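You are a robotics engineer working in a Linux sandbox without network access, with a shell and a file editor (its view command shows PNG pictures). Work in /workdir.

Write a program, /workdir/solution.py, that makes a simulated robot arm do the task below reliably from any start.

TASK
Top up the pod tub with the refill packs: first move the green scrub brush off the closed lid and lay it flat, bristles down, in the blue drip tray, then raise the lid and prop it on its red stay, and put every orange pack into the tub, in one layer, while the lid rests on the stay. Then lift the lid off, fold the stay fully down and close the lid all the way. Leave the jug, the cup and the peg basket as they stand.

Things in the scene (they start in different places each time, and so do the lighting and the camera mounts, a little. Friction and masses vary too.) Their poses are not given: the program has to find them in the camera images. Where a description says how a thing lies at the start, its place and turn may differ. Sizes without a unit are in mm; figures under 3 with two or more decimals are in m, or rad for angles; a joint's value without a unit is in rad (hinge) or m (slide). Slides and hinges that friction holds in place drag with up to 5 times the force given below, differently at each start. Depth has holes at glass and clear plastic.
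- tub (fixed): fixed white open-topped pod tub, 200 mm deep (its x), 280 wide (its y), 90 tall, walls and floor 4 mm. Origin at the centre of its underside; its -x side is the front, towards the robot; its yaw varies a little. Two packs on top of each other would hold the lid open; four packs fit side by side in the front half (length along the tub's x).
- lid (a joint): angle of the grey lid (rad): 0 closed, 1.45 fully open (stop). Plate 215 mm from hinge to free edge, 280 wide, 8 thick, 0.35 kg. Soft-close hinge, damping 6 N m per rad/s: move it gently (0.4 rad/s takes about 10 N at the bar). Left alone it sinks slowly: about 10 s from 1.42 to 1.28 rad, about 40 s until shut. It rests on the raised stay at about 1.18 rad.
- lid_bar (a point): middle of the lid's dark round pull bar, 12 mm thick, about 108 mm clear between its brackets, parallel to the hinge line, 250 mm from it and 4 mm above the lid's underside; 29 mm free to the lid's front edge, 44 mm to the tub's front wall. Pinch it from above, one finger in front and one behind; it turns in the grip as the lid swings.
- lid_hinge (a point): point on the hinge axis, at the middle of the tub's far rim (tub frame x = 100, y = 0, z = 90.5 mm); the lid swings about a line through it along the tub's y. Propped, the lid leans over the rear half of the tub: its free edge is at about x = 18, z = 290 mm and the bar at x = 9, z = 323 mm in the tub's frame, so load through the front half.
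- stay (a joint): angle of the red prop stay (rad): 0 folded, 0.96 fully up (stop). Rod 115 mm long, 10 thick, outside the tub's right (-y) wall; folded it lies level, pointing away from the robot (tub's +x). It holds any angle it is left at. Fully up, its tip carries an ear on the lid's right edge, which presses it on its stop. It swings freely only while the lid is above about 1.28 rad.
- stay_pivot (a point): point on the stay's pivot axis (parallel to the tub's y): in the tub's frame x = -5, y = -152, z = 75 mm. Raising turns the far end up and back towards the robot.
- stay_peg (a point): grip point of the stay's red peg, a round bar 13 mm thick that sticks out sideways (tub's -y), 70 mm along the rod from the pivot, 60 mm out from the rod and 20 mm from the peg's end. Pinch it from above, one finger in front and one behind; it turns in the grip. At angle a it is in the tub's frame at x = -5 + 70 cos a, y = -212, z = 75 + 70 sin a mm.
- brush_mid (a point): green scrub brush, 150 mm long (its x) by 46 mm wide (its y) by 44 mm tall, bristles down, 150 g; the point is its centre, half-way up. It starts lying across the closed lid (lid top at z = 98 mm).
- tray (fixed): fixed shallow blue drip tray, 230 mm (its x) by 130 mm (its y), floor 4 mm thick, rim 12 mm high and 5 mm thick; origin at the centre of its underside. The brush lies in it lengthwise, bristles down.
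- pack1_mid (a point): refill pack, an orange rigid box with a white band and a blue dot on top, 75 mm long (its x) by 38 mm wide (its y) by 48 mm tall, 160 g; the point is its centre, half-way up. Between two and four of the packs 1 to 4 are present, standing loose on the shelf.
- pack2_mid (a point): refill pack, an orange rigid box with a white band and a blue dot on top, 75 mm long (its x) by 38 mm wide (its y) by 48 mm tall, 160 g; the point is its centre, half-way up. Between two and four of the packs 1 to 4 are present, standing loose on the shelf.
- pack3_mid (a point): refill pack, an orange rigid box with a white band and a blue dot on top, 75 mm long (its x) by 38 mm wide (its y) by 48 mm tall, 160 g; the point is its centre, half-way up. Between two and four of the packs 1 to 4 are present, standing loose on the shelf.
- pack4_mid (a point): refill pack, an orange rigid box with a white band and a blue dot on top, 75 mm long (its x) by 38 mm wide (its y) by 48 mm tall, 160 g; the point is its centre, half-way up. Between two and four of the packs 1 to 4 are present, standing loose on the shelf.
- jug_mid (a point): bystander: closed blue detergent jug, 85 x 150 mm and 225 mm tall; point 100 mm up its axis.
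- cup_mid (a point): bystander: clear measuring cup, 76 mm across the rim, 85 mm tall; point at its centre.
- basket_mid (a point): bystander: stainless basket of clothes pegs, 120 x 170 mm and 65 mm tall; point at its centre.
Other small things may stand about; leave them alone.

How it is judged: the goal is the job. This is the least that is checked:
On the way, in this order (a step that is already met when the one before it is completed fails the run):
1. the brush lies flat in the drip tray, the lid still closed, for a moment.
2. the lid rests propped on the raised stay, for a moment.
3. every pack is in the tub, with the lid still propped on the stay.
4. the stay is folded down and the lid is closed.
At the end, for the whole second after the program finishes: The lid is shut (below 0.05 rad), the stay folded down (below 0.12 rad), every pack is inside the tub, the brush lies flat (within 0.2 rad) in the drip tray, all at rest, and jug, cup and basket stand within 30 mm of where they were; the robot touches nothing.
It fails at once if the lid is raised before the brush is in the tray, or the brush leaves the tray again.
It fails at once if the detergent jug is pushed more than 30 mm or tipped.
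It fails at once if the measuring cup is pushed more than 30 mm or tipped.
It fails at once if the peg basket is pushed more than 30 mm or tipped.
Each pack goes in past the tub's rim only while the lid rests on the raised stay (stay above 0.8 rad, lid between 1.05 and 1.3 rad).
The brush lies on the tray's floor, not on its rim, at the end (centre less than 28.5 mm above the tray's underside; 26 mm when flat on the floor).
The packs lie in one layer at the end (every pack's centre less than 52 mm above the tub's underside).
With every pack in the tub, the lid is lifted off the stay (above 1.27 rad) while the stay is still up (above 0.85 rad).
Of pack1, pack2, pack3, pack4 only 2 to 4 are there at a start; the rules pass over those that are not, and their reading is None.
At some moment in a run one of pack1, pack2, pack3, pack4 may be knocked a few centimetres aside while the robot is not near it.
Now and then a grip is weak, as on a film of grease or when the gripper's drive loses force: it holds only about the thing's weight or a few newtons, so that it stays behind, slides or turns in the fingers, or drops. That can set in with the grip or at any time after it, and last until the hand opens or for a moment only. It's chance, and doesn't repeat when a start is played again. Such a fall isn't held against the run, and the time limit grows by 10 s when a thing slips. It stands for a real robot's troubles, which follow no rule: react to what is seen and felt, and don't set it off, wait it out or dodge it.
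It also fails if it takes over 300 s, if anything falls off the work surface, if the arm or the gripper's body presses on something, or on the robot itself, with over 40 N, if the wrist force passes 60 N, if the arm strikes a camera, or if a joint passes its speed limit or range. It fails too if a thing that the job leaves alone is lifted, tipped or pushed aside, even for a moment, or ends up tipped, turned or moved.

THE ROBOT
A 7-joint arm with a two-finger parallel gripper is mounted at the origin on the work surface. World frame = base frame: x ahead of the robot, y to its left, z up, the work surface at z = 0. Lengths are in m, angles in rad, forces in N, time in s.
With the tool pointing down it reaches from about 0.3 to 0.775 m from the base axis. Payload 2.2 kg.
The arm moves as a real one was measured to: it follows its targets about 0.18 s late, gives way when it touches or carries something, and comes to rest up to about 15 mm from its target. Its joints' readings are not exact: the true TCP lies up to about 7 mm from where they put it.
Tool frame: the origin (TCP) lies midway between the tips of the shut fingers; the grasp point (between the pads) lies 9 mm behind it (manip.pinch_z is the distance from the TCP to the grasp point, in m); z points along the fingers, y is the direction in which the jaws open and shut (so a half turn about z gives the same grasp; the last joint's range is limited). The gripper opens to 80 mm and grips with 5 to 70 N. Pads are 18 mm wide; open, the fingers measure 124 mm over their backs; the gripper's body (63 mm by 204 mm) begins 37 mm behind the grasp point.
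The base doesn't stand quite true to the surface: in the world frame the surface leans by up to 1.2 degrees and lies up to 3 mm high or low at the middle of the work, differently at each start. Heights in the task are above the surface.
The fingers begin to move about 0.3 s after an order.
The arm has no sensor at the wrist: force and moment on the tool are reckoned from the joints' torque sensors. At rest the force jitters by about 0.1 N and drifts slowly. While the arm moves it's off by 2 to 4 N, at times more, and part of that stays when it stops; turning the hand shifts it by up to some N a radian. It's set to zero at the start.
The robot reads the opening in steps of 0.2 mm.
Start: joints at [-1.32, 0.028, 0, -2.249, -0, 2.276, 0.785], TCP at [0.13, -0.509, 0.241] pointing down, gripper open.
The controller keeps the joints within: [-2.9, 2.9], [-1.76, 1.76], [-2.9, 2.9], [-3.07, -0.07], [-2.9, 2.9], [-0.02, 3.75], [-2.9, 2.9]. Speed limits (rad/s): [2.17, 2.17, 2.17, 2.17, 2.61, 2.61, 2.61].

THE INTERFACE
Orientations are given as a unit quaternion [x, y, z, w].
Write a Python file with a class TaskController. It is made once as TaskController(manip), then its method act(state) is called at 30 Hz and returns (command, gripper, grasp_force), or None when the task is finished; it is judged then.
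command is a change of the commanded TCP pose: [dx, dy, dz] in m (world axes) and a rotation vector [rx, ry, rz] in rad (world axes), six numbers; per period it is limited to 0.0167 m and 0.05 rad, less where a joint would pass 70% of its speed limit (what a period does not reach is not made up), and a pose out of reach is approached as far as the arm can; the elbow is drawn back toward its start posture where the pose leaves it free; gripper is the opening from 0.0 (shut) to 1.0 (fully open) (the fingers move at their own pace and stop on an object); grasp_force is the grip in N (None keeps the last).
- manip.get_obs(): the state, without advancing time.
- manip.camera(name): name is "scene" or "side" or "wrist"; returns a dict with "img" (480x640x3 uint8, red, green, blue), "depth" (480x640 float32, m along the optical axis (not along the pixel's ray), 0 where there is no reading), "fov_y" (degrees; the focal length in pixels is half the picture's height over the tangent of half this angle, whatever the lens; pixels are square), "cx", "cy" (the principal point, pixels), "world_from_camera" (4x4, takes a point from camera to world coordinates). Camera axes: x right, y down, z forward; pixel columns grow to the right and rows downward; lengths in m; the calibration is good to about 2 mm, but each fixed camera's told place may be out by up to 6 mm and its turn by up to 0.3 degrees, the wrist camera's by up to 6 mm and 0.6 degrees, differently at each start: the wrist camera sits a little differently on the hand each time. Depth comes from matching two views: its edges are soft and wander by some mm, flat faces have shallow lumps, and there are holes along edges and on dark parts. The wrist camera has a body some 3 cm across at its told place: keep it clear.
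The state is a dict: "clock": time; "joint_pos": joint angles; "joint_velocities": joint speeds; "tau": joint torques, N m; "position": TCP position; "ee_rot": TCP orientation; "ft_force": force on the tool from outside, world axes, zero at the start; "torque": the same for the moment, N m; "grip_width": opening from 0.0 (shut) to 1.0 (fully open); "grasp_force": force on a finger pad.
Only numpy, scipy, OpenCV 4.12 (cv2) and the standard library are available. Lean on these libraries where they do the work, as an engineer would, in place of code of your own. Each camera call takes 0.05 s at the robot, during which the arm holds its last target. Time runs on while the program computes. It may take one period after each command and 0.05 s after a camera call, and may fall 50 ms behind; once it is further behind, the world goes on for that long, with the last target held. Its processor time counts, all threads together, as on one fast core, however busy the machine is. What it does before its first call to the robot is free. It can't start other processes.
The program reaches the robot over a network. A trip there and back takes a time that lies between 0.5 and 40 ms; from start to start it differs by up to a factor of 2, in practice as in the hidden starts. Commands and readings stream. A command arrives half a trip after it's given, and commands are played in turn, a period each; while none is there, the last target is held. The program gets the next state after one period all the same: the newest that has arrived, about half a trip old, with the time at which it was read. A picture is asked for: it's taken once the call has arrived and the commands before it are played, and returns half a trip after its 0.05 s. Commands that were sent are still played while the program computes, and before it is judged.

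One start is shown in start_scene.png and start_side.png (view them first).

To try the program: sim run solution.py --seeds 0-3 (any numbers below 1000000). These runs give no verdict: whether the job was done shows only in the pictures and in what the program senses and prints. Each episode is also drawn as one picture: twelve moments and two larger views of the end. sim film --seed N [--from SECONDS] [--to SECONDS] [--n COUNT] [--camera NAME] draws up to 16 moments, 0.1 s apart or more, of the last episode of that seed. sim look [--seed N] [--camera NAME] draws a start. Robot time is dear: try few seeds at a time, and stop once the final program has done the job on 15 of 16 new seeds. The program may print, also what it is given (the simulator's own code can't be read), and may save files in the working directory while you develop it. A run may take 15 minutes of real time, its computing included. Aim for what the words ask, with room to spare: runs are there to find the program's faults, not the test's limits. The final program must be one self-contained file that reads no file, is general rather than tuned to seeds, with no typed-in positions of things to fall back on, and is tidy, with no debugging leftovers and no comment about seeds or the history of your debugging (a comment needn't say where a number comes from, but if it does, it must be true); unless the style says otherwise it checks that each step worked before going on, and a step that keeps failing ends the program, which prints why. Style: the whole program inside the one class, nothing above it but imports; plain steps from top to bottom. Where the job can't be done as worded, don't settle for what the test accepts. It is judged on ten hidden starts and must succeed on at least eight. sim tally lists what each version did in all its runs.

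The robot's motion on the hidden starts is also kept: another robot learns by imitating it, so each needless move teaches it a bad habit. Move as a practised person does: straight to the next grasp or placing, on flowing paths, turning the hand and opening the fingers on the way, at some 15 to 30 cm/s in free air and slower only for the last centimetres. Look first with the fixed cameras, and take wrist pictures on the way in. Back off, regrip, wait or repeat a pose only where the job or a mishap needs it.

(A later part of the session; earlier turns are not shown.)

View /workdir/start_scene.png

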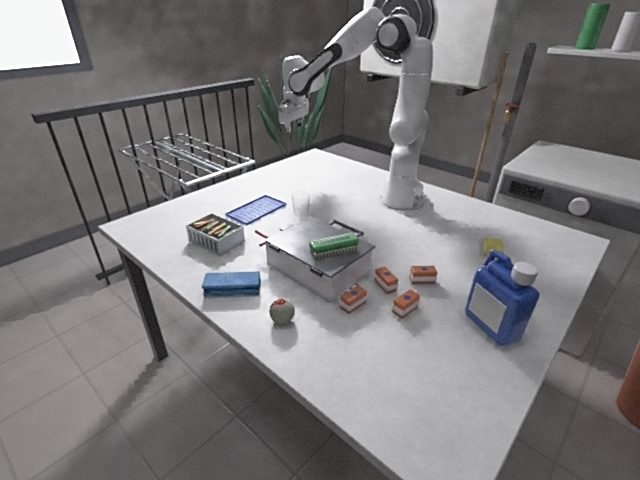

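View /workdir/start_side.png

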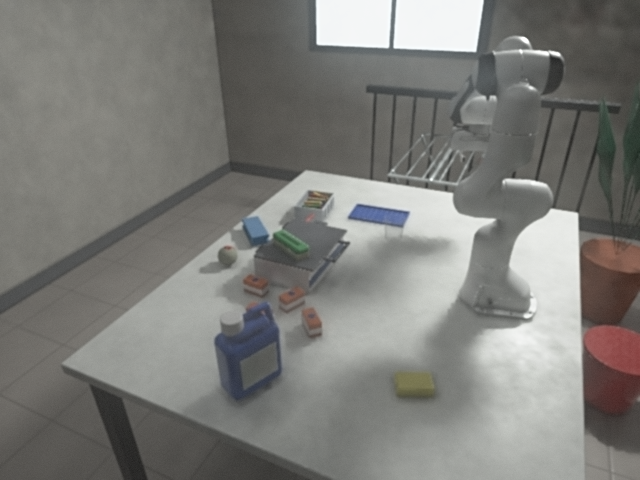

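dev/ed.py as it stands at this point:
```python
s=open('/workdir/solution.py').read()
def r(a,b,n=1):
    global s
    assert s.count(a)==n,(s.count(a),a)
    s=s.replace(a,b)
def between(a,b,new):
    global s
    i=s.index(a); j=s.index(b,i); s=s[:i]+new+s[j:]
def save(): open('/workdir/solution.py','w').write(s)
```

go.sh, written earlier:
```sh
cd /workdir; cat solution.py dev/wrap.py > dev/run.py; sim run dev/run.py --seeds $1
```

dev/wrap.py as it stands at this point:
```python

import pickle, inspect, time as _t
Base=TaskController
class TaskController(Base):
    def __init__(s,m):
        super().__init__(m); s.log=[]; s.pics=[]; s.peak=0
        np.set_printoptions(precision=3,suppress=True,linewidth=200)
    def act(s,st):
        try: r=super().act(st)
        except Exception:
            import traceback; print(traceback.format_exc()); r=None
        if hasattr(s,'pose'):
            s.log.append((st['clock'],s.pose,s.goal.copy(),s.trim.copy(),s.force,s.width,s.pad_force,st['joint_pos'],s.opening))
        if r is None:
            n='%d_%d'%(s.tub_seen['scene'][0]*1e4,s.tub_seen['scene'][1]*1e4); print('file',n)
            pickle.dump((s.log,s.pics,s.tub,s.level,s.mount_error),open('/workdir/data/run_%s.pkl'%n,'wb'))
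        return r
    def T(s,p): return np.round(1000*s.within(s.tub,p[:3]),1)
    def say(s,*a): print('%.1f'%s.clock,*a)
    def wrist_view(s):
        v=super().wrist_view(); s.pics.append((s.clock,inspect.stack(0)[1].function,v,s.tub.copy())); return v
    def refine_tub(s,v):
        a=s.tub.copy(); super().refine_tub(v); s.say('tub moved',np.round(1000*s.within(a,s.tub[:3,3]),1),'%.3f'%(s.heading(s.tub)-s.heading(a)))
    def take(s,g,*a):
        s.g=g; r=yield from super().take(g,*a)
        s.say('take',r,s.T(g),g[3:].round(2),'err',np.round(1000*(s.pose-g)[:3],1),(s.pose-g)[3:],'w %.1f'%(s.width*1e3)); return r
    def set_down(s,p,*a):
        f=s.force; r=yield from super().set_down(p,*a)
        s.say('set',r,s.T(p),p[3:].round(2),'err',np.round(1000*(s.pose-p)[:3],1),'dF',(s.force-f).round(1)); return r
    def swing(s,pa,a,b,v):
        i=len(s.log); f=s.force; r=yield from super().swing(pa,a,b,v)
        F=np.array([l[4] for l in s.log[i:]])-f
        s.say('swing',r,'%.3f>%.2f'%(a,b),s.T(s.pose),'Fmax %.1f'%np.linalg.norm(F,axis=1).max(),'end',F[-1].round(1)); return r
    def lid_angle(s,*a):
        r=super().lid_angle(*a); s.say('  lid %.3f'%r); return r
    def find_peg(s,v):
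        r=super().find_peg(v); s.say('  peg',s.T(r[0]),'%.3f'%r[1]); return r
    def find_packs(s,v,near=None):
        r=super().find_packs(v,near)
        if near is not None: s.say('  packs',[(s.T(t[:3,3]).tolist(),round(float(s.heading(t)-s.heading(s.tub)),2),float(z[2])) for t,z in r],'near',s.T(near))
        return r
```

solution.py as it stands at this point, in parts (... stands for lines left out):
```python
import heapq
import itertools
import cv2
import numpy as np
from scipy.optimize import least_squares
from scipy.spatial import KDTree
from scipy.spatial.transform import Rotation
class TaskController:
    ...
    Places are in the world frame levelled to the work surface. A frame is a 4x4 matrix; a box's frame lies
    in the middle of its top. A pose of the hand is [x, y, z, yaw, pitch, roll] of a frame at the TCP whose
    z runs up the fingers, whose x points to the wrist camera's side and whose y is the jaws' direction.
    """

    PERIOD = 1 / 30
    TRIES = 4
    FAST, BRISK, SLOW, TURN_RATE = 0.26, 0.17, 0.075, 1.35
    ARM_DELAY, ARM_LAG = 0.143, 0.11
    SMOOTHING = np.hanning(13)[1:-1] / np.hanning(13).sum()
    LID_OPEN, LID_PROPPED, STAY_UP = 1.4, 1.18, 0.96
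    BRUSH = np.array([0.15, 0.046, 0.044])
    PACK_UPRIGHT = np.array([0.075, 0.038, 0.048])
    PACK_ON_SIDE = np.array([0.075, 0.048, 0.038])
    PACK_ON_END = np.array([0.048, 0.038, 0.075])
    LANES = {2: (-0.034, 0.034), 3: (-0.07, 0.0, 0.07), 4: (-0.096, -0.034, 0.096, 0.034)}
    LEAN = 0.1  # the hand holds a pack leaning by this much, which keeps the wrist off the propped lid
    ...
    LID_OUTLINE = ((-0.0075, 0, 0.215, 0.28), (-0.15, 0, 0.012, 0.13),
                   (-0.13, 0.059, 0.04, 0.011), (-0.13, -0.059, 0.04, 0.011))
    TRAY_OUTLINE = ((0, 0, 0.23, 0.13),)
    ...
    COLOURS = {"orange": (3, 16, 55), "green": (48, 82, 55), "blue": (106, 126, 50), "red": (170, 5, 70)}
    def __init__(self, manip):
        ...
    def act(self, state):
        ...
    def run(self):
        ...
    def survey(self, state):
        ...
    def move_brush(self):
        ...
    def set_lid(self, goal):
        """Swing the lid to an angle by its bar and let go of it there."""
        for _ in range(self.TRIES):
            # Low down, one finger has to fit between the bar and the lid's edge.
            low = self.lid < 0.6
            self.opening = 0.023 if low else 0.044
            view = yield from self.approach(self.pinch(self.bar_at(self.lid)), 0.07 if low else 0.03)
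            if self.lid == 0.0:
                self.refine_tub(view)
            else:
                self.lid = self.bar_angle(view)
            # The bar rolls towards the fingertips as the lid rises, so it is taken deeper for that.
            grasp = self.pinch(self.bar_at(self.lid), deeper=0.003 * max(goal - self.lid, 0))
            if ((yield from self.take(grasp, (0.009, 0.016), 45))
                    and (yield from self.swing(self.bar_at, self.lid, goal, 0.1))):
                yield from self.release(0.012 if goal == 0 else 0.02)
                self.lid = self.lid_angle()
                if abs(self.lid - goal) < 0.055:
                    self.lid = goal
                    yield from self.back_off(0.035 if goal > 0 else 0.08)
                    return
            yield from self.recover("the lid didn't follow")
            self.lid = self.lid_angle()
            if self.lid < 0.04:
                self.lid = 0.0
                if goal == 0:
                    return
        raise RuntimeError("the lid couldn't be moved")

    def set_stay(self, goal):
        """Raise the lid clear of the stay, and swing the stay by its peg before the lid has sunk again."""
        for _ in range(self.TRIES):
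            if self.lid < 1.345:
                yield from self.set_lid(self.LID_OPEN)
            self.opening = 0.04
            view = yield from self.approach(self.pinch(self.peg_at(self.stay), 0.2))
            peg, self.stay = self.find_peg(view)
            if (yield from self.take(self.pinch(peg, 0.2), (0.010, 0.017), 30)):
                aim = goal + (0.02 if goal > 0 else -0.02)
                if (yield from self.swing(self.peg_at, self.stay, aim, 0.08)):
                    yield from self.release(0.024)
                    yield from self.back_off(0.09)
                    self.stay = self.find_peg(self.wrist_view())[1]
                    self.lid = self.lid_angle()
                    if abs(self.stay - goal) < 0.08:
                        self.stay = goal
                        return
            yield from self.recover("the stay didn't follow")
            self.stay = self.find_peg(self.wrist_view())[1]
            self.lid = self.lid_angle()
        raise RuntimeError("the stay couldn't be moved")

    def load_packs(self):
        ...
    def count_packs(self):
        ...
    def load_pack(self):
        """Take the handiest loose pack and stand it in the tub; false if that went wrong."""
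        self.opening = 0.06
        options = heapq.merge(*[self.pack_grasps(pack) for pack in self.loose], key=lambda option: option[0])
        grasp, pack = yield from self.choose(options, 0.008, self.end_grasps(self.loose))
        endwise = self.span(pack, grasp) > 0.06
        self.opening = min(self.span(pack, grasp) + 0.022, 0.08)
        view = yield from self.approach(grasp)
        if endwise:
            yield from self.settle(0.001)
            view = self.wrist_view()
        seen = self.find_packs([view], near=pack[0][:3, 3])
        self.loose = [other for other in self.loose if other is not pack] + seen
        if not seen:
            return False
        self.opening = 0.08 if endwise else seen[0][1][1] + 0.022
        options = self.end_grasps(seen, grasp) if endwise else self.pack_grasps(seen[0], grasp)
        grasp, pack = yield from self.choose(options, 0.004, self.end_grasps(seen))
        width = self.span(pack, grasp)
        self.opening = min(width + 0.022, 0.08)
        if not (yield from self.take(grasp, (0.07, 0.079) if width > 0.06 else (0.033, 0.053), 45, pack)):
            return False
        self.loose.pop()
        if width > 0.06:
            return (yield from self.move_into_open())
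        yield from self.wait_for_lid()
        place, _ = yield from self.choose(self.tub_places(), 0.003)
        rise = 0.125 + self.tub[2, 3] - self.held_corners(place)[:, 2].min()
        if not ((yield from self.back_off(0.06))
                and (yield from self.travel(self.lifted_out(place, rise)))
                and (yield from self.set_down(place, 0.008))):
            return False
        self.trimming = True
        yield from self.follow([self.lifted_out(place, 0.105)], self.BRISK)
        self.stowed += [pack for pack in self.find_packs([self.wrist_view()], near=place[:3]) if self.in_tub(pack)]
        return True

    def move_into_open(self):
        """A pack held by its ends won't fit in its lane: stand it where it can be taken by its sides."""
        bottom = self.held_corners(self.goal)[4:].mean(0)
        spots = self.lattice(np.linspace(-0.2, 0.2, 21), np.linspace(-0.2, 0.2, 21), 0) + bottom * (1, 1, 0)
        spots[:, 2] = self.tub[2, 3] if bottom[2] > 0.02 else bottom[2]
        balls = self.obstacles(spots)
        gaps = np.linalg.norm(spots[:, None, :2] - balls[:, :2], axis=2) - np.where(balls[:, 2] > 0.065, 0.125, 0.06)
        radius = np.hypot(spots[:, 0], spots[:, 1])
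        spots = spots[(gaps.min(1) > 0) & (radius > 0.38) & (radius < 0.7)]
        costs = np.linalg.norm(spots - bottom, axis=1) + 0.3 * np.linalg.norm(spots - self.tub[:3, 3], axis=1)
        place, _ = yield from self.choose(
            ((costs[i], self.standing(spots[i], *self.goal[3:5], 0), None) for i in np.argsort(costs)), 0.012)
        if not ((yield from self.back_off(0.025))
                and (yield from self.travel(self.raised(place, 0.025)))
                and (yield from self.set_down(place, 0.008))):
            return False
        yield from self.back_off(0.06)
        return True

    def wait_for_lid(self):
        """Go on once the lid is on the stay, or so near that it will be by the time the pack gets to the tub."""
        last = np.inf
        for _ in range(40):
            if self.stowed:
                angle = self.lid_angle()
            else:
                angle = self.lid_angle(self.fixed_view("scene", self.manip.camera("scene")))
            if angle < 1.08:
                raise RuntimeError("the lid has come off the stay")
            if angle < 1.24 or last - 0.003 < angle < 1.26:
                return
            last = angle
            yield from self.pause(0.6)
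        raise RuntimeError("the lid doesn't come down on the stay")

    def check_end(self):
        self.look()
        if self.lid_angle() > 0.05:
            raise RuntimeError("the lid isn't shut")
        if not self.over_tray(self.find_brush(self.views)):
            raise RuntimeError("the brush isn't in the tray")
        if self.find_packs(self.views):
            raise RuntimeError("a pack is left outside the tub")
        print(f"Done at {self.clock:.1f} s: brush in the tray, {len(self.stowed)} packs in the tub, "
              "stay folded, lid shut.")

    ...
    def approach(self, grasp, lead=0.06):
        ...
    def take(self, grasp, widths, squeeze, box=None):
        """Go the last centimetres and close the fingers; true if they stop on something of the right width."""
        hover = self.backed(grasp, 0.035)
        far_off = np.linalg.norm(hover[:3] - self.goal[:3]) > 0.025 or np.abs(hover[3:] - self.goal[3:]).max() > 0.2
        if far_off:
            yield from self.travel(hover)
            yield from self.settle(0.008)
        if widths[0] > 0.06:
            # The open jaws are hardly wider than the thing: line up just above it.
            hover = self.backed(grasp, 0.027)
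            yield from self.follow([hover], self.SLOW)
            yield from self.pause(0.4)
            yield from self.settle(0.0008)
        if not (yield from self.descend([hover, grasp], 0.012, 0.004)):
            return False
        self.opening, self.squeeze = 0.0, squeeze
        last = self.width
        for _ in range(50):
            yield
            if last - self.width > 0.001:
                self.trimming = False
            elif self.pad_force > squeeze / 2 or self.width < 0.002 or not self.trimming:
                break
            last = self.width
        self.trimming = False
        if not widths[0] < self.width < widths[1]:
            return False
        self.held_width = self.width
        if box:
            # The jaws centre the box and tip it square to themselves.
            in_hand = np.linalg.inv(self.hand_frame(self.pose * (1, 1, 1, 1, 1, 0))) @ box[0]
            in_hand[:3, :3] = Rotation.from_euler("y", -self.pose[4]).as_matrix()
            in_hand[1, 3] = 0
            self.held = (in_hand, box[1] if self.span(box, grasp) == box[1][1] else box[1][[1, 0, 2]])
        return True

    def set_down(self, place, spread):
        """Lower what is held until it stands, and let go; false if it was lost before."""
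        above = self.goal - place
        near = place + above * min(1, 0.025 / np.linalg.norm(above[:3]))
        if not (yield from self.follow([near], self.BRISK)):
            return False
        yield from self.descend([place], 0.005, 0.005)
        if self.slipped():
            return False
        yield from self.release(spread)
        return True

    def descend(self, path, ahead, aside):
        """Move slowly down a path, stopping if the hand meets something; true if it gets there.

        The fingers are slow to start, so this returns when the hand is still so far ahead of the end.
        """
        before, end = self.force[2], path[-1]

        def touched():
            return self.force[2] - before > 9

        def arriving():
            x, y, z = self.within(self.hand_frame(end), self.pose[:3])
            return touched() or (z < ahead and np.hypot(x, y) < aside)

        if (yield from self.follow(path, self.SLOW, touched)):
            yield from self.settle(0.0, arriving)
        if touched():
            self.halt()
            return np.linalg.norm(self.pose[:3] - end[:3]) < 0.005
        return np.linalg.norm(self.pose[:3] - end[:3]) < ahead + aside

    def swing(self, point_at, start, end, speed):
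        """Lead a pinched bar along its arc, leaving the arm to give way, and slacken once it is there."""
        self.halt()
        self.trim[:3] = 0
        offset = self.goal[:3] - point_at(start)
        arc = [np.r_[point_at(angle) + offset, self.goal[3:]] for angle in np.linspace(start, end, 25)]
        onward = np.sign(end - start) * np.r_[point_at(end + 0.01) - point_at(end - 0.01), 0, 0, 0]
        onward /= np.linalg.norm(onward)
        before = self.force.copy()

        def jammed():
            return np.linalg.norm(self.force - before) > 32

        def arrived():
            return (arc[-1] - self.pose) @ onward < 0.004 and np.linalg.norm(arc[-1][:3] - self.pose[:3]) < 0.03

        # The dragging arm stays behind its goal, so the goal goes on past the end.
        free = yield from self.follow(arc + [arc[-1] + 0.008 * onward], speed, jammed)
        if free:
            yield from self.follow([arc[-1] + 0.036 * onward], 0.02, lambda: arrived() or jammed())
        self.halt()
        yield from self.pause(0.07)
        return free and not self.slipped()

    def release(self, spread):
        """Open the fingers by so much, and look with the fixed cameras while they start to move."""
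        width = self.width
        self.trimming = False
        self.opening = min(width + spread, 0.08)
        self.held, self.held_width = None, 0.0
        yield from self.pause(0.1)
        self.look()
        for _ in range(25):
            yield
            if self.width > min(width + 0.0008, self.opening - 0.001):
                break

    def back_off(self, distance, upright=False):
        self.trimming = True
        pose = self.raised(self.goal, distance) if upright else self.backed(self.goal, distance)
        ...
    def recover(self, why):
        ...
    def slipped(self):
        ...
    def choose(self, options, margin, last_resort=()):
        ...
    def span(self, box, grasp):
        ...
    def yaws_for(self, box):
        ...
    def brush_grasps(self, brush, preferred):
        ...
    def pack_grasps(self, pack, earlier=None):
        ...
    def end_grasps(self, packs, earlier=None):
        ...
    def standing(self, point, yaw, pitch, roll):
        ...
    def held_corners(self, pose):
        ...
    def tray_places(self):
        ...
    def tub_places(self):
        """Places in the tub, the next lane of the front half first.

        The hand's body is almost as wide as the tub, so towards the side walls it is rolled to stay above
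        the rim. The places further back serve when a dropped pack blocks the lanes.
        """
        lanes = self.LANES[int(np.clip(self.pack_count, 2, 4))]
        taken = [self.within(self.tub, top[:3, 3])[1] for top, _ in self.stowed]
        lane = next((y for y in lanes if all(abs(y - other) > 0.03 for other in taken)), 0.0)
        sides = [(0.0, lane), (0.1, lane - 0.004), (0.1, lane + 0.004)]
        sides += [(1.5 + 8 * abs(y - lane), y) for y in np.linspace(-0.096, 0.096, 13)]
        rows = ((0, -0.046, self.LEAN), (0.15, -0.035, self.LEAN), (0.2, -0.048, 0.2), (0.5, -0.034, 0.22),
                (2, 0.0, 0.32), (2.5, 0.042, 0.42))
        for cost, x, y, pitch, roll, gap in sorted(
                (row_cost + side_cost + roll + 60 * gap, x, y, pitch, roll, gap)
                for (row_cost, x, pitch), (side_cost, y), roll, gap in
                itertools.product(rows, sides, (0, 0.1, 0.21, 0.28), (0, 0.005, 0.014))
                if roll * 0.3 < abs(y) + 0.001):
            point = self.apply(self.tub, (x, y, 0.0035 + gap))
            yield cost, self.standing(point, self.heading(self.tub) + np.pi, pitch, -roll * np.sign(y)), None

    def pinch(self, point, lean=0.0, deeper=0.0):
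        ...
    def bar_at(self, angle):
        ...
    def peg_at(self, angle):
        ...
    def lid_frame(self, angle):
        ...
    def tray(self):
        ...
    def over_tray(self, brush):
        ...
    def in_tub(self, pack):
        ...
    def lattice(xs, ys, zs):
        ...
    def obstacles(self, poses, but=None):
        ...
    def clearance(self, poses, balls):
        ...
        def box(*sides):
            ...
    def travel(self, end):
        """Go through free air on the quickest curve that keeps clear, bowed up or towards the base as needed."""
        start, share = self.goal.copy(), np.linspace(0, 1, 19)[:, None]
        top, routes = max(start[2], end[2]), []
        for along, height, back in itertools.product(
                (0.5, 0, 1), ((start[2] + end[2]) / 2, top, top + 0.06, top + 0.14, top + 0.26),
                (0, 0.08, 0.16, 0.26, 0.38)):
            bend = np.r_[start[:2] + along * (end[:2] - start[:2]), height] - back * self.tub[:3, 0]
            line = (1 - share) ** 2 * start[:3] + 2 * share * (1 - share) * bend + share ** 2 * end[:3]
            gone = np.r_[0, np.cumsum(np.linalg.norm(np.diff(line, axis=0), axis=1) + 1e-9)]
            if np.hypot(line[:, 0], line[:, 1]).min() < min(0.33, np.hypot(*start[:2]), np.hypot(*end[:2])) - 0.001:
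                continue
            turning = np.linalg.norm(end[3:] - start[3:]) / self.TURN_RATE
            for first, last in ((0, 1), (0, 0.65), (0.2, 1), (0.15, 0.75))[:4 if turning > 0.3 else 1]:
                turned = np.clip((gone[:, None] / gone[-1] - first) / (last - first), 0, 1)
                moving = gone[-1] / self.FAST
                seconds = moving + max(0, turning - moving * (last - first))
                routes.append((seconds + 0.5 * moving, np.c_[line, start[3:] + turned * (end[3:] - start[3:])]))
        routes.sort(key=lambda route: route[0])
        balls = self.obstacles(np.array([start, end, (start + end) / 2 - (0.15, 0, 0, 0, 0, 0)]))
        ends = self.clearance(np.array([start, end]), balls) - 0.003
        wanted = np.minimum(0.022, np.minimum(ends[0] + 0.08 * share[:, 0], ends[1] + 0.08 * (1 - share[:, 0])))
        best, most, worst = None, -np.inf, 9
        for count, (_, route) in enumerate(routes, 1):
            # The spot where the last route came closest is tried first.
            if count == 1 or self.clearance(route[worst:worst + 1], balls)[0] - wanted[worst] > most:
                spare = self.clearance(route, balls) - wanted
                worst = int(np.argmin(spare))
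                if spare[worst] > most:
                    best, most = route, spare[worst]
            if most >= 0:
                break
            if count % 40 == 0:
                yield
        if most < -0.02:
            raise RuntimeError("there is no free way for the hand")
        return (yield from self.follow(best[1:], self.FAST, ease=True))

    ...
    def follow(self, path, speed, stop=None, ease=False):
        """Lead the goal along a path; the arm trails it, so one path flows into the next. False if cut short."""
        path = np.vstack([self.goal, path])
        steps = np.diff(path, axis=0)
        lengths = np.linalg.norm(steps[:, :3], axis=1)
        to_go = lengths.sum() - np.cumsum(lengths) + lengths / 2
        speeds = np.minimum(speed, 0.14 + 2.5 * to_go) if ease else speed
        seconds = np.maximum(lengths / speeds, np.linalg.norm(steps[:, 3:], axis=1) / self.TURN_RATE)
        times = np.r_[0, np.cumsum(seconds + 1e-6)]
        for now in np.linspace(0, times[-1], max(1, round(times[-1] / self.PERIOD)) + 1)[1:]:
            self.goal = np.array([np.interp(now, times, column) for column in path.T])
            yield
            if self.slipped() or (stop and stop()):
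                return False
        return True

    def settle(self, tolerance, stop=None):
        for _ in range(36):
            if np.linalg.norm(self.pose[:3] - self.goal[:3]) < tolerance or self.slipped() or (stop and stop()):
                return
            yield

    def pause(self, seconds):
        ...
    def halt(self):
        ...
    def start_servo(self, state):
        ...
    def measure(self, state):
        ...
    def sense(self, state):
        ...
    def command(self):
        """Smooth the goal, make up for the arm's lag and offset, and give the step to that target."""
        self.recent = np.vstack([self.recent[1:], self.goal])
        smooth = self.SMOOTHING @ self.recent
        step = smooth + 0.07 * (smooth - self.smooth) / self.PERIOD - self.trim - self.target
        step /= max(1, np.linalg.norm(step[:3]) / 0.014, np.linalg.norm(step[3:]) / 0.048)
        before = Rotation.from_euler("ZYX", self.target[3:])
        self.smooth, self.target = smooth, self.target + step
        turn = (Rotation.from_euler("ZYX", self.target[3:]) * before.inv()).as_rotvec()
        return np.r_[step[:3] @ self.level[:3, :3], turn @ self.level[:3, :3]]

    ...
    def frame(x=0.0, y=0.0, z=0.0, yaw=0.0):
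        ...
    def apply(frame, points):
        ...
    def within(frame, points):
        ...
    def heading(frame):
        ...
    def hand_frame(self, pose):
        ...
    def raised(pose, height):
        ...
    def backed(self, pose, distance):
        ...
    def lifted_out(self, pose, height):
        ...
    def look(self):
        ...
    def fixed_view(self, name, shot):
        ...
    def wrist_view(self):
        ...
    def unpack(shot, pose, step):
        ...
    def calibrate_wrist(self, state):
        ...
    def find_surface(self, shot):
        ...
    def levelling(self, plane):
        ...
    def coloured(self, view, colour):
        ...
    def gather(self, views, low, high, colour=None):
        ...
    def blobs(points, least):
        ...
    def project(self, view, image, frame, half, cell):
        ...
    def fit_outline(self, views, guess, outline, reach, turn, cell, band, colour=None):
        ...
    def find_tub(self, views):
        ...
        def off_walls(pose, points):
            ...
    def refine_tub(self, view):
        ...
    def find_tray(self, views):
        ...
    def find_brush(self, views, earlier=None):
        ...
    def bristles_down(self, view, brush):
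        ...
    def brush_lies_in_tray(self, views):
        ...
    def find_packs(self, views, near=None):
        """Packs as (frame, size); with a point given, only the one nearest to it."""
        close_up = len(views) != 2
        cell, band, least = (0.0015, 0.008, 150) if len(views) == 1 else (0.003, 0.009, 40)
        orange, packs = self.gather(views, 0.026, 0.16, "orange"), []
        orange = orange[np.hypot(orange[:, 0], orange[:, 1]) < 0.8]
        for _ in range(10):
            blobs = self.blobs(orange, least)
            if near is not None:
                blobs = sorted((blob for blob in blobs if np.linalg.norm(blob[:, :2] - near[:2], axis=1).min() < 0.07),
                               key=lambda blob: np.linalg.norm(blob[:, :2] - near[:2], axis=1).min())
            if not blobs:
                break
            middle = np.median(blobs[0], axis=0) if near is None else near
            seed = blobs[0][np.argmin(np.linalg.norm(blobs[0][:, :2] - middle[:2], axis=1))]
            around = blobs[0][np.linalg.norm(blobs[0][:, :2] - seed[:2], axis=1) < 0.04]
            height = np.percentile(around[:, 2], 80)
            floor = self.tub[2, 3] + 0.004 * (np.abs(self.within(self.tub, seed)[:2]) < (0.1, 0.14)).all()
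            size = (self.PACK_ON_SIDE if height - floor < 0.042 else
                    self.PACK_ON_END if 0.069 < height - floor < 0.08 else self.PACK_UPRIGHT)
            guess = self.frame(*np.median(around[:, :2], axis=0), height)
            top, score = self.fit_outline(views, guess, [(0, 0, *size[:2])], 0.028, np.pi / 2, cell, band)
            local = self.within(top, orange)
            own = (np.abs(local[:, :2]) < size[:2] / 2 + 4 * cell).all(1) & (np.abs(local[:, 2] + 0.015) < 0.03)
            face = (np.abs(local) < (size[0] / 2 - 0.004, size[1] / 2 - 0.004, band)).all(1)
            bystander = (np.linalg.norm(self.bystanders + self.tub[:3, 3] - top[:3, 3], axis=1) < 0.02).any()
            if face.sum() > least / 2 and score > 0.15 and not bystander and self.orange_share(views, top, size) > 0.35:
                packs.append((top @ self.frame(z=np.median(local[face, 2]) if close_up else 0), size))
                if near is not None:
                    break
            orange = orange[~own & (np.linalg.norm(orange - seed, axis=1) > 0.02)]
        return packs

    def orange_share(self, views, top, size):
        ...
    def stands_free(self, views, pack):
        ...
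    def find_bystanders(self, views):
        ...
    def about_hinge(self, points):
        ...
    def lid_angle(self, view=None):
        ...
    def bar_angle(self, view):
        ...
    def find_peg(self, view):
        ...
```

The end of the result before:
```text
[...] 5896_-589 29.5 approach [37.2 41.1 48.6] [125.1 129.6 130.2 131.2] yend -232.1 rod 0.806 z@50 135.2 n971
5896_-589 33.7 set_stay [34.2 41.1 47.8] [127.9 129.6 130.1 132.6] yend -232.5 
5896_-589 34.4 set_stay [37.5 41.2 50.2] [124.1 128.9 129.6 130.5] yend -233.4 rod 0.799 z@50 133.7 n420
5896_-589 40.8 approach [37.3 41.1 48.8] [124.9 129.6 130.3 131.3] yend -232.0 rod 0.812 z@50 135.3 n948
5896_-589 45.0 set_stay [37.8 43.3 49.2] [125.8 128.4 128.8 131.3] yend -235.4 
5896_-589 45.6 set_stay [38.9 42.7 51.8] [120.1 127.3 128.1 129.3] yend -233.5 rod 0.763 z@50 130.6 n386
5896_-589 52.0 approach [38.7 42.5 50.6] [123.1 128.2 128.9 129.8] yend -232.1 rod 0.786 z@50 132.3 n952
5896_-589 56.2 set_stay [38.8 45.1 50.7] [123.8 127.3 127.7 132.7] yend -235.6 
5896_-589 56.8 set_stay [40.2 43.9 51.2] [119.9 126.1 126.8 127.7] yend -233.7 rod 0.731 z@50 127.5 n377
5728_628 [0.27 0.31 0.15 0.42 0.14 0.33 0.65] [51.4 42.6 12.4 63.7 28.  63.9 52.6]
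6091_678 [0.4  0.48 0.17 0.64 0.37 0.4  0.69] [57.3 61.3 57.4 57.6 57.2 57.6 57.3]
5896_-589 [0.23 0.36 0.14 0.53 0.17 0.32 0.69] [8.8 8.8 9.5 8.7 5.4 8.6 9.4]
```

```bash
cd /workdir/dev; python3 - <<'E'
from ed import *
r("    FAST, BRISK, SLOW, TURN_RATE = 0.26, 0.17, 0.075, 1.35\n","    FAST, BRISK, SLOW = 0.26, 0.17, 0.075\n    TURN_RATE, TILT_RATE = 1.33, 0.5\n")
r("            turning = np.linalg.norm(end[3:] - start[3:]) / self.TURN_RATE\n","")
r("        top, routes = max(start[2], end[2]), []\n","        top, turning, routes = max(start[2], end[2]), self.turn_times(np.array([start, end]))[0], []\n")
r("np.linalg.norm(steps[:, 3:], axis=1) / self.TURN_RATE)","self.turn_times(path))")
r("""        steps = np.diff(path, axis=0)
        lengths = np.linalg.norm(steps[:, :3], axis=1)
""","""        lengths = np.linalg.norm(np.diff(path[:, :3], axis=0), axis=1)
""")
r("    def settle(self",'''    def turn_times(self, path):
        """The time each leg's turn needs. The last joint also has to undo the arm's swing about its base."""
        yaw, pitch, roll = np.diff(path[:, 3:], axis=0).T
        last_joint = yaw - np.diff(np.arctan2(path[:, 1], path[:, 0]))
        return np.maximum(np.maximum(np.abs(yaw), 0.93 * np.abs(last_joint)) / self.TURN_RATE,
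                          np.hypot(pitch, roll) / self.TILT_RATE)

    def settle(self''')
r("smooth + 0.07 *","smooth + 0.055 *")
between("    def set_down(","    def release",'''    def set_down(self, place, spread):
        """Lower what is held until it stands, and let go; false if it was lost before."""
        above = self.goal.copy()
        near = place + (above - place) * min(1, 0.025 / np.linalg.norm(above[:3] - place[:3]))
        yield from self.descend([near, place], np.array([self.BRISK, self.SLOW]), 0.005, 0.005)
        if not self.slipped() and self.pose[2] - place[2] > 0.018:
            yield from self.follow([above], self.BRISK)
            yield from self.settle(0.003)
            yield from self.descend([place], self.SLOW, 0.005, 0.005)
        if self.slipped():
            return False
        yield from self.release(spread)
        return True

    def descend(self, path, speed, ahead, aside):
        """Move down a path, stopping if the hand meets something; true if it gets there.

        The fingers are slow to start, so this returns when the hand is still so far ahead of the end.
        """
        before, end = self.force[2], path[-1]

        def touched():
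            return self.force[2] - before > 9

        def arriving():
            x, y, z = self.within(self.hand_frame(end), self.pose[:3])
            return touched() or (z < ahead and np.hypot(x, y) < aside)

        if (yield from self.follow(path, speed, touched)):
            yield from self.settle(0.0, arriving)
        if touched():
            self.halt()
            return np.linalg.norm(self.pose[:3] - end[:3]) < 0.005
        return np.linalg.norm(self.pose[:3] - end[:3]) < ahead + aside

    def swing(self, point_at, start, end, speed, beyond):
        """Lead a pinched bar along its arc to an angle, or so far beyond it as a stop allows, and slacken.

        The arm is soft, so the goal is held ahead along the arc's tangent by as much as the drag bends it.
        """
        self.halt()
        offset, sign, before = self.goal[:3] - point_at(start), np.sign(end - start), self.force.copy()
        radius = np.linalg.norm(point_at(0.01) - point_at(0)) / 0.01
        length = abs(end - start) * radius + beyond

        def tangent(distance):
            angle = start + sign * distance / radius
            return sign * (point_at(angle + 0.01) - point_at(angle - 0.01)) / (0.02 * radius)

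        led, gone, pace, pull, overdue = 0.0, 0.0, 0.0, 0.012, 0.0
        while length - gone > 0.22 * pace and overdue < (0.6 if pace < 0.004 and length - gone < beyond + 0.003 else 2):
            led = min(led + min(speed, 0.03 + 2 * max(length - led, 0)) * self.PERIOD, length + 0.004)
            overdue += self.PERIOD * (led > length)
            self.goal[:3] = point_at(start + sign * led / radius) + offset + pull * tangent(led)
            yield
            if self.slipped() or np.linalg.norm(self.force - before) > 32:
                self.halt()
                return False
            advance = (self.pose[:3] - offset - point_at(start + sign * gone / radius)) @ tangent(gone)
            gone += advance
            pace += 0.4 * (advance / self.PERIOD - pace)
            bend = (self.expected + self.trim - self.pose)[:3] @ tangent(gone)
            pull += 0.15 * (np.clip(bend, 0, 0.045) - pull)
        self.halt()
        yield from self.pause(0.07)
        return True

''')
r("self.descend([hover, grasp], 0.012","self.descend([hover, grasp], self.SLOW, 0.012")
r("self.swing(self.bar_at, self.lid, goal, 0.1)","self.swing(self.bar_at, self.lid, goal, 0.1, 0.002 * (goal == 0))")
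between("            if (yield from self.take(self.pinch(peg, 0.2)","            yield from self.recover(\"the stay",'''            if ((yield from self.take(self.pinch(peg, 0.2, 0.003 * goal), (0.010, 0.017), 25))
                    and (yield from self.swing(self.peg_at, self.stay, goal, 0.075, 0.007 if goal > 0 else 0.004))):
                yield from self.release(0.024)
                yield from self.back_off(0.09)
                self.stay = self.find_peg(self.wrist_view())[1]
                self.lid = self.lid_angle()
                if abs(self.stay - goal) < 0.08:
                    return
''')
between("        last = np.inf\n","    def check_end",'''        angle, last = self.lid_angle(), np.inf
        for _ in range(40):
            if angle < 1.08:
                raise RuntimeError("the lid has come off the stay")
            if self.stowed or angle < 1.24 or last - 0.003 < angle < 1.27:
                return
            if last < np.inf:
                yield from self.pause(0.5)
            angle, last = self.lid_angle(self.fixed_view("scene", self.manip.camera("scene"))), angle
        raise RuntimeError("the lid doesn't come down on the stay")

''')
between("            # The jaws centre the box","        return True\n\n    def set_down",'''            # The jaws centre the box. Where they hold it wider than it is, it has stayed askew to them.
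            span = self.span(box, grasp)
            askew = np.sign(grasp[5]) * np.clip((self.width - span) / 0.012, 0, abs(grasp[5]))
            in_hand = np.linalg.inv(self.hand_frame(self.pose * (1, 1, 1, 1, 1, 0))) @ box[0]
            in_hand[:3, :3] = Rotation.from_euler("yx", (-self.pose[4], -askew)).as_matrix()
            in_hand[1, 3] = 0
            self.held = (in_hand, box[1] if span == box[1][1] else box[1][[1, 0, 2]])
''')
r("""        for cost, x, y, pitch, roll, gap in sorted(
                (row_cost + side_cost + roll + 60 * gap, x, y, pitch, roll, gap)
                for (row_cost, x, pitch), (side_cost, y), roll, gap in
                itertools.product(rows, sides, (0, 0.1, 0.21, 0.28), (0, 0.005, 0.014))
                if roll * 0.3 < abs(y) + 0.001):
""","""        askew = self.held[0][2, 1]
        for cost, x, y, pitch, roll, gap in sorted(
                (row_cost + side_cost + abs(roll + askew) + 0.3 * abs(roll) + 60 * gap, x, y, pitch, roll, gap)
                for (row_cost, x, pitch), (side_cost, y), roll, gap in
                itertools.product(rows, sides, (-0.28, -0.21, -0.1, 0, 0.1, 0.21, 0.28), (0, 0.005, 0.014))
                if roll * y < 0.0001 and abs(roll) * 0.3 < abs(y) + 0.001):
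""")
r("np.pi, pitch, -roll * np.sign(y)), None","np.pi, pitch, roll), None")
r("""            if face.sum() > least / 2 and score > 0.15 and not bystander and""","""            again = any(np.linalg.norm(other[:3, 3] - top[:3, 3]) < 0.033 for other, _ in packs)
            if face.sum() > least / 2 and score > 0.15 and not (bystander or again) and""")
save()
w=open('wrap.py').read().replace("def swing(s,pa,a,b,v):","def swing(s,pa,a,b,*v):").replace("swing(pa,a,b,v)","swing(pa,a,b,*v)").replace("s.T(s.pose),'Fmax","s.T(s.pose),'trim',(s.trim[:3]*1e3).round(),'Fmax")
open('wrap.py','w').write(w)
E
cd ..; time sh dev/go.sh 12,34
```

```text
seed 12: ran (109.7 s, 0.23 s of it while the program computed)
  peaks (forces smoothed over 0.04 s; joint_speed as a share of its limit): {'wrist_N': 15.82, 'joint_speed': 0.68}
  printed:
    3.1 tub moved [  9.4 -10.2   0.1] 0.027
    4.8 take True [-21.3 -36.6 122.4] [-0.06  0.    0.  ] err [ 2.1 -0.4 -2.8] [ 0.007  0.001 -0.011] w 45.6
    7.4 set True [ -27.7 -270.8   30.1] [-0.02  0.    0.27] err [ 1.8 -1.1  4.1] dF [-0.1 -1.3  2.3]
    10.0 tub moved [-6.3  0.3  1.4] -0.019
    11.4 take True [-150.    -0.    81.5] [-1.64  0.    0.  ] err [-1.   0.1  0.1] [-0.    -0.002  0.004] w 11.2
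    15.1 swing True 0.000>1.40 [ 46.7  -3.8 329.8] trim [-4.  1.  1.] Fmax 15.4 end [-9.2  0.   1.9]
    15.5   lid 1.369
    17.6   peg [  63.3 -212.    78.6] 0.053
    19.1 take True [  65.6 -212.    67.2] [-1.64  0.    0.2 ] err [-0.2 -0.7 -1.4] [-0.003  0.01  -0.003] w 12.4
    20.4 swing True 0.053>0.96 [  43.6 -213.1  117.5] trim [-6.  6.  0.] Fmax 14.1 end [ 8.2 -2.4 -9.8]
    21.3   peg [  41.  -212.   125.3] 0.829
    21.3   lid 1.307
    21.3 s: the stay didn't follow; looking again.
    21.9   peg [  42.2 -212.   124.8] 0.813
    21.9   lid 1.277
    25.4 take True [ 25.5  -0.  319.9] [-1.64  0.    0.  ] err [-3.4 -0.4  2.8] [ 0.    -0.007  0.001] w 11.2
    26.6 swing True 1.252>1.40 [ 51.7  -0.8 330.7] trim [ 8.  1. -1.] Fmax 9.9 end [-6.6 -0.2  2.7]
    27.0   lid 1.374
    28.8   peg [  41.8 -212.   125.2] 0.820
    30.4 take True [  44.2 -212.   113.8] [-1.64  0.    0.2 ] err [ 0.8 -0.6 -0.7] [-0.002  0.009  0.001] w 12.4
    31.7 swing True 0.820>0.96 [  35.  -212.6  122.2] trim [-1.  5.  0.] Fmax 14.9 end [10.4  0.5 -8.5]
    32.6   peg [  33.1 -212.   131.9] 0.960
    32.6   lid 1.307
    36.9   packs [([-146.7, 416.6, 47.1], 0.49, 0.048)] near [-145.1  415.5   47.3]
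    38.4 take True [-146.7  416.6   33.1] [3.56 0.1  0.  ] err [ 2.1  1.2 -0.6] [0.006 0.003 0.005] w 37.6
    38.4   lid 1.307
    38.4   lid 1.189
    42.5 set True [-43.4 -89.1  40.1] [3.08 0.1  0.21] err [ 2.5 -0.8  3.2] dF [-1.4  0.3  4.8]
    43.1   packs [([-43.7, -95.1, 50.7], -0.01, 0.048)] near [-43.4 -89.1  40.1]
    45.8   packs [([74.4, 412.9, 47.8], 0.73, 0.048)] near [ 75.6 414.6  46.1]
    47.3 take True [ 74.4 412.9  33.8] [3.8 0.1 0. ] err [1.5 1.2 1. ] [-0.     0.003 -0.001] w 37.6
    47.3   lid 1.176
    51.2 set True [-44.  -30.   38.6] [3.08 0.1  0.  ] err [3.2 0.2 3.3] dF [-1.1 -2.3  2.1]
    51.8   packs [([-43.3, -31.5, 50.7], 0.01, 0.048)] near [-44.  -30.   38.6]
    53.5   packs [([-111.0, 234.9, 46.9], 0.19, 0.048)] near [-106.4  233.1   48.8]
    55.0 take True [-111.   234.9   29.7] [3.27 0.1  0.27] err [1.8 0.3 0.8] [0.005 0.005 0.006] w 40.7
    55.0   lid 1.179
    57.9 set True [-43.6  79.2  39.1] [ 3.08  0.1  -0.21] err [ 4.  -0.2  2.3] dF [-1.  -0.7  0.4]
    58.5   packs [([-42.9, 97.7, 50.0], 0.05, 0.048)] near [-43.6  79.2  39.1]
    62.1   packs [([-155.1, 536.3, 46.4], 0.09, 0.048)] near [-151.5  536.7   48.5]
    65.0 take True [-155.6  542.1   31.5] [ 1.59 -0.7   0.  ] err [ 1.1  0.7 -1.6] [-0.002 -0.003  0.003] w 74.2
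    67.2 set True [-150.3  462.3   31.6] [ 1.59 -0.7   0.  ] err [-0.6 -0.6 -0.4] dF [-1.2 -1.8  4.8]
    69.5   packs [([-140.5, 456.3, 47.4], 0.15, 0.048)] near [-139.6  457.8   50.7]
    71.9 take True [-140.5  456.3   33.4] [3.22 0.1  0.  ] err [ 2.   2.3 -1.3] [ 0.     0.    -0.001] w 37.6
    71.9   lid 1.175
    75.6 set True [-43.9  30.   36.3] [3.08 0.1  0.  ] err [4.  0.  2.2] dF [-0.8  1.6  0.4]
    76.2   packs [([-42.8, 29.6, 50.6], 0.0, 0.048)] near [-43.9  30.   36.3]
    81.9 take True [  7.   -0.  313.1] [-1.64  0.    0.  ] err [-0.3  0.1  1.3] [-0.002 -0.001  0.   ] w 11.2
    83.1 swing True 1.174>1.40 [ 50.4  -0.2 328.1] trim [13.  1. -1.] Fmax 13.3 end [-10.7   1.1  -2.3]
    83.4   lid 1.379
    85.3   peg [  33.6 -212.   132.1] 0.960
    86.8 take True [  35.3 -212.   123.4] [-1.64  0.    0.2 ] err [ 1.  -0.6 -0.6] [-0.002  0.009  0.001] w 12.4
    88.0 swing True 0.960>0.00 [  64.6 -212.2   73.7] trim [6. 5. 1.] Fmax 7.5 end [ 1.5 -0.9  5.4]
    89.0   peg [  60.8 -212.    81.4] 0.098
    89.0   lid 1.311
    89.0 s: the stay didn't follow; looking again.
    89.6   peg [  63.4 -212.    80.9] 0.086
    89.6   lid 1.292
    93.1 take True [ 27.4   0.  320.6] [-1.64  0.    0.  ] err [-1.4 -0.9  2.4] [-0.    -0.006 -0.   ] w 11.2
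    94.1 swing True 1.260>1.40 [ 53.7  -1.2 330. ] trim [16.  1.  3.] Fmax 12.3 end [-8.8  0.1 -1.1]
    94.5   lid 1.387
    96.6   peg [  63.1 -212.    81.4] 0.094
    98.1 take True [  64.8 -212.    72.8] [-1.64  0.    0.2 ] err [-0.2 -0.7 -1.2] [-0.003  0.01  -0.003] w 12.4
    99.2 swing True 0.094>0.00 [  65.  -212.6   65.4] trim [10.  5.  2.] Fmax 16.3 end [-7.4  3.  12.6]
    100.1   peg [  63.  -212.    74.8] 0.000
    100.1   lid 1.330
    103.6 take True [ 35.7  -0.  323.3] [-1.64  0.    0.  ] err [-1.6 -1.1  2. ] [-0.    -0.007  0.   ] w 11.2
    107.0 swing True 1.295>0.00 [-150.2    2.2   97.9] trim [24.  0.  0.] Fmax 18.1 end [ 1.4  2.2 10.8]
    107.4   lid 0.043
    108.2   lid 0.002
    Stopped at 108.2 s: the brush isn't in sight.
    file 5896_-589
seed 34: ran (99.56 s, 0.3 s of it while the program computed)
  peaks (forces smoothed over 0.04 s; joint_speed as a share of its limit): {'wrist_N': 18.03, 'joint_speed': 0.68}
  printed:
    3.7 tub moved [13.2 -8.7  0.8] -0.019
    5.3 take True [-12.4 -10.4 122.1] [-1.22  0.    0.  ] err [ 2.6 -0.8 -2.8] [-0.003 -0.014 -0.003] w 45.6
    9.1 set True [-232.7 -494.7   25.7] [0.11 0.   0.  ] err [ 2.3 -2.   2.3] dF [ 0.1 -0.6  1.5]
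    12.2 tub moved [-5.6  5.7  0.2] 0.029
    13.7 take True [-150.    -0.    81.5] [-1.53  0.    0.  ] err [ 0.5 -0.1  0. ] [-0.001 -0.002 -0.002] w 11.2
    17.4 swing True 0.000>1.40 [ 47.9  -6.7 330.7] trim [-7. -1.  1.] Fmax 21.2 end [-7.8 -0.1 -3.3]
    17.8   lid 1.381
    19.8   peg [  61.8 -212.    76.7] 0.026
    21.4 take True [  64.2 -212.    65.3] [-1.53  0.    0.2 ] err [ 0.5 -0.5 -0.8] [-0.003  0.008 -0.003] w 12.4
    22.6 swing True 0.026>0.96 [  44.2 -212.5  116.7] trim [-5.  4. -0.] Fmax 16.7 end [ 13.2   1.9 -10. ]
    23.6   peg [  41. -212.  125.] 0.826
    23.6   lid 1.318
    23.6 s: the stay didn't follow; looking again.
    24.2   peg [  41.1 -212.   124.8] 0.825
    24.2   lid 1.301
    27.7 take True [ 28.9  -0.  321. ] [-1.53  0.    0.  ] err [-3.5 -1.6  2.5] [-0.    -0.011  0.001] w 11.2
    28.8 swing True 1.266>1.40 [ 51.2  -2.1 330.6] trim [10.  2. -1.] Fmax 7.9 end [-6.5  0.2  4.6]
    29.2   lid 1.376
    31.0   peg [  41.2 -212.   124.9] 0.824
    32.6 take True [  43.5 -212.   113.5] [-1.53  0.    0.2 ] err [ 1.  -0.2 -0.3] [-0.002  0.008  0.   ] w 12.4
    34.0 swing True 0.824>0.96 [  34.5 -212.1  122.5] trim [3. 4. 0.] Fmax 16.6 end [10.5 -1.6 -9.6]
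    34.9   peg [  31.8 -212.   132.4] 0.960
    34.9   lid 1.311
    38.1   packs [([-50.2, 257.1, 47.5], 1.12, 0.048)] near [-54.8 257.1  48.5]
    39.6 take True [-50.2 257.1  33.5] [1.16 0.1  0.  ] err [ 1.1  1.  -1.3] [ 0.001  0.001 -0.001] w 37.6
    39.6   lid 1.311
    39.6   lid 1.216
    43.6 set True [-47.2 -89.2  39.5] [3.18 0.1  0.21] err [2.9 0.6 3.1] dF [ 2.8 -2.4  0.7]
    44.2   packs [([-42.5, -92.4, 51.1], -0.04, 0.048)] near [-47.2 -89.2  39.5]
    46.1   packs [([-198.3, 244.8, 47.2], 0.86, 0.048)] near [-190.3  249.4   49. ]
    47.7 take True [-198.3  244.8   33.2] [4.05 0.1  0.  ] err [ 1.6  0.5 -0.2] [ 0.005 -0.001  0.003] w 37.6
    47.7   lid 1.182
    51.0 set True [-44.6 -30.   37.3] [3.18 0.1  0.  ] err [1.9 1.6 3.1] dF [ 0.8 -1.7  3.5]
    51.6   packs [([-42.2, -28.7, 51.2], -0.02, 0.048)] near [-44.6 -30.   37.3]
    53.7   packs [([-149.7, 347.2, 47.8], 0.78, 0.048)] near [-147.4  348.2   47.5]
    55.2 take True [-149.7  347.2   33.8] [3.97 0.1  0.  ] err [1.6 0.8 0.4] [0.007 0.001 0.008] w 37.6
    55.2   lid 1.185
    58.2 set True [-44.2  88.9  41.2] [ 3.18  0.1  -0.21] err [3.1 1.7 3.8] dF [-0.3 -0.1  2.7]
    58.9   packs [([-40.9, 95.2, 51.0], 0.02, 0.048)] near [-44.2  88.9  41.2]
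    60.3   packs [([30.1, 206.9, 48.5], -0.48, 0.048)] near [ 31.6 207.2  48.9]
    61.9 take True [ 30.1 206.9  31.2] [2.7  0.1  0.27] err [ 1.8  0.7 -0.8] [-0.005  0.009  0.002] w 41.2
    61.9   lid 1.184
    64.9 set True [-35.6  21.3  54.9] [3.18 0.22 0.  ] err [3.3 1.3 3.6] dF [-0.3  1.3  3.8]
    65.5   packs [([-29.1, 21.5, 51.6], 0.04, 0.048)] near [-35.6  21.3  54.9]
    71.3 take True [  7.7  -0.  313.4] [-1.53  0.    0.  ] err [-0.4 -0.5  0.1] [-0.002 -0.     0.002] w 11.2
    72.5 swing True 1.177>1.40 [ 50.3  -1.4 327.2] trim [13. -4.  1.] Fmax 13.3 end [-10.   -1.4   2.2]
    72.9   lid 1.389
    74.7   peg [  32.  -212.   132.5] 0.960
    76.3 take True [  33.8 -212.   123.9] [-1.53  0.    0.2 ] err [ 1.3 -0.2 -0.3] [-0.001  0.008  0.   ] w 12.4
    77.5 swing True 0.960>0.00 [  63.5 -212.3   75.2] trim [ 9. -2.  3.] Fmax 10.3 end [ 1.6 -2.9  8. ]
    78.4   peg [  61.2 -212.    83.8] 0.132
    78.4   lid 1.323
    78.4 s: the stay didn't follow; looking again.
    79.0   peg [  61.5 -212.    83.6] 0.129
    79.0   lid 1.298
    82.7 take True [ 28.4  -0.  320.9] [-1.53  0.    0.  ] err [-3.6 -1.4  2.5] [-0.    -0.008  0.001] w 11.2
    83.8 swing True 1.264>1.40 [ 51.   -1.9 330.6] trim [24. -3.  3.] Fmax 10.5 end [-7.3 -0.3  1.4]
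    84.2   lid 1.378
    86.2   peg [  61.2 -212.    83.9] 0.134
    87.8 take True [  63.  -212.    75.3] [-1.53  0.    0.2 ] err [ 0.6 -0.5 -0.6] [-0.002  0.008 -0.003] w 12.4
    88.9 swing True 0.134>0.00 [  64.1 -212.2   66. ] trim [16. -1.  4.] Fmax 15.1 end [-5.9 -1.5 12.2]
    89.8   peg [  62.  -212.    75.4] 0.005
    89.8   lid 1.313
    93.4 take True [ 28.5  -0.  321.3] [-1.53  0.    0.  ] err [-3.4 -1.7  3. ] [ 0.    -0.009  0.002] w 11.2
    96.8 swing True 1.265>0.00 [-149.     4.1   98.7] trim [31. -3.  3.] Fmax 19.7 end [2.4 4.1 9.8]
    97.2   lid 0.030
    97.9   lid 0.001
    Done at 97.9 s: brush in the tray, 4 packs in the tub, stay folded, lid shut.
    file 6091_678
seed 12 drawn, picture: /workdir/pics/film_42_12.png
seed 34 drawn, picture: /workdir/pics/film_42_34.png
2 run

real	2m49.940s
user	0m0.073s
sys	0m0.036s
```

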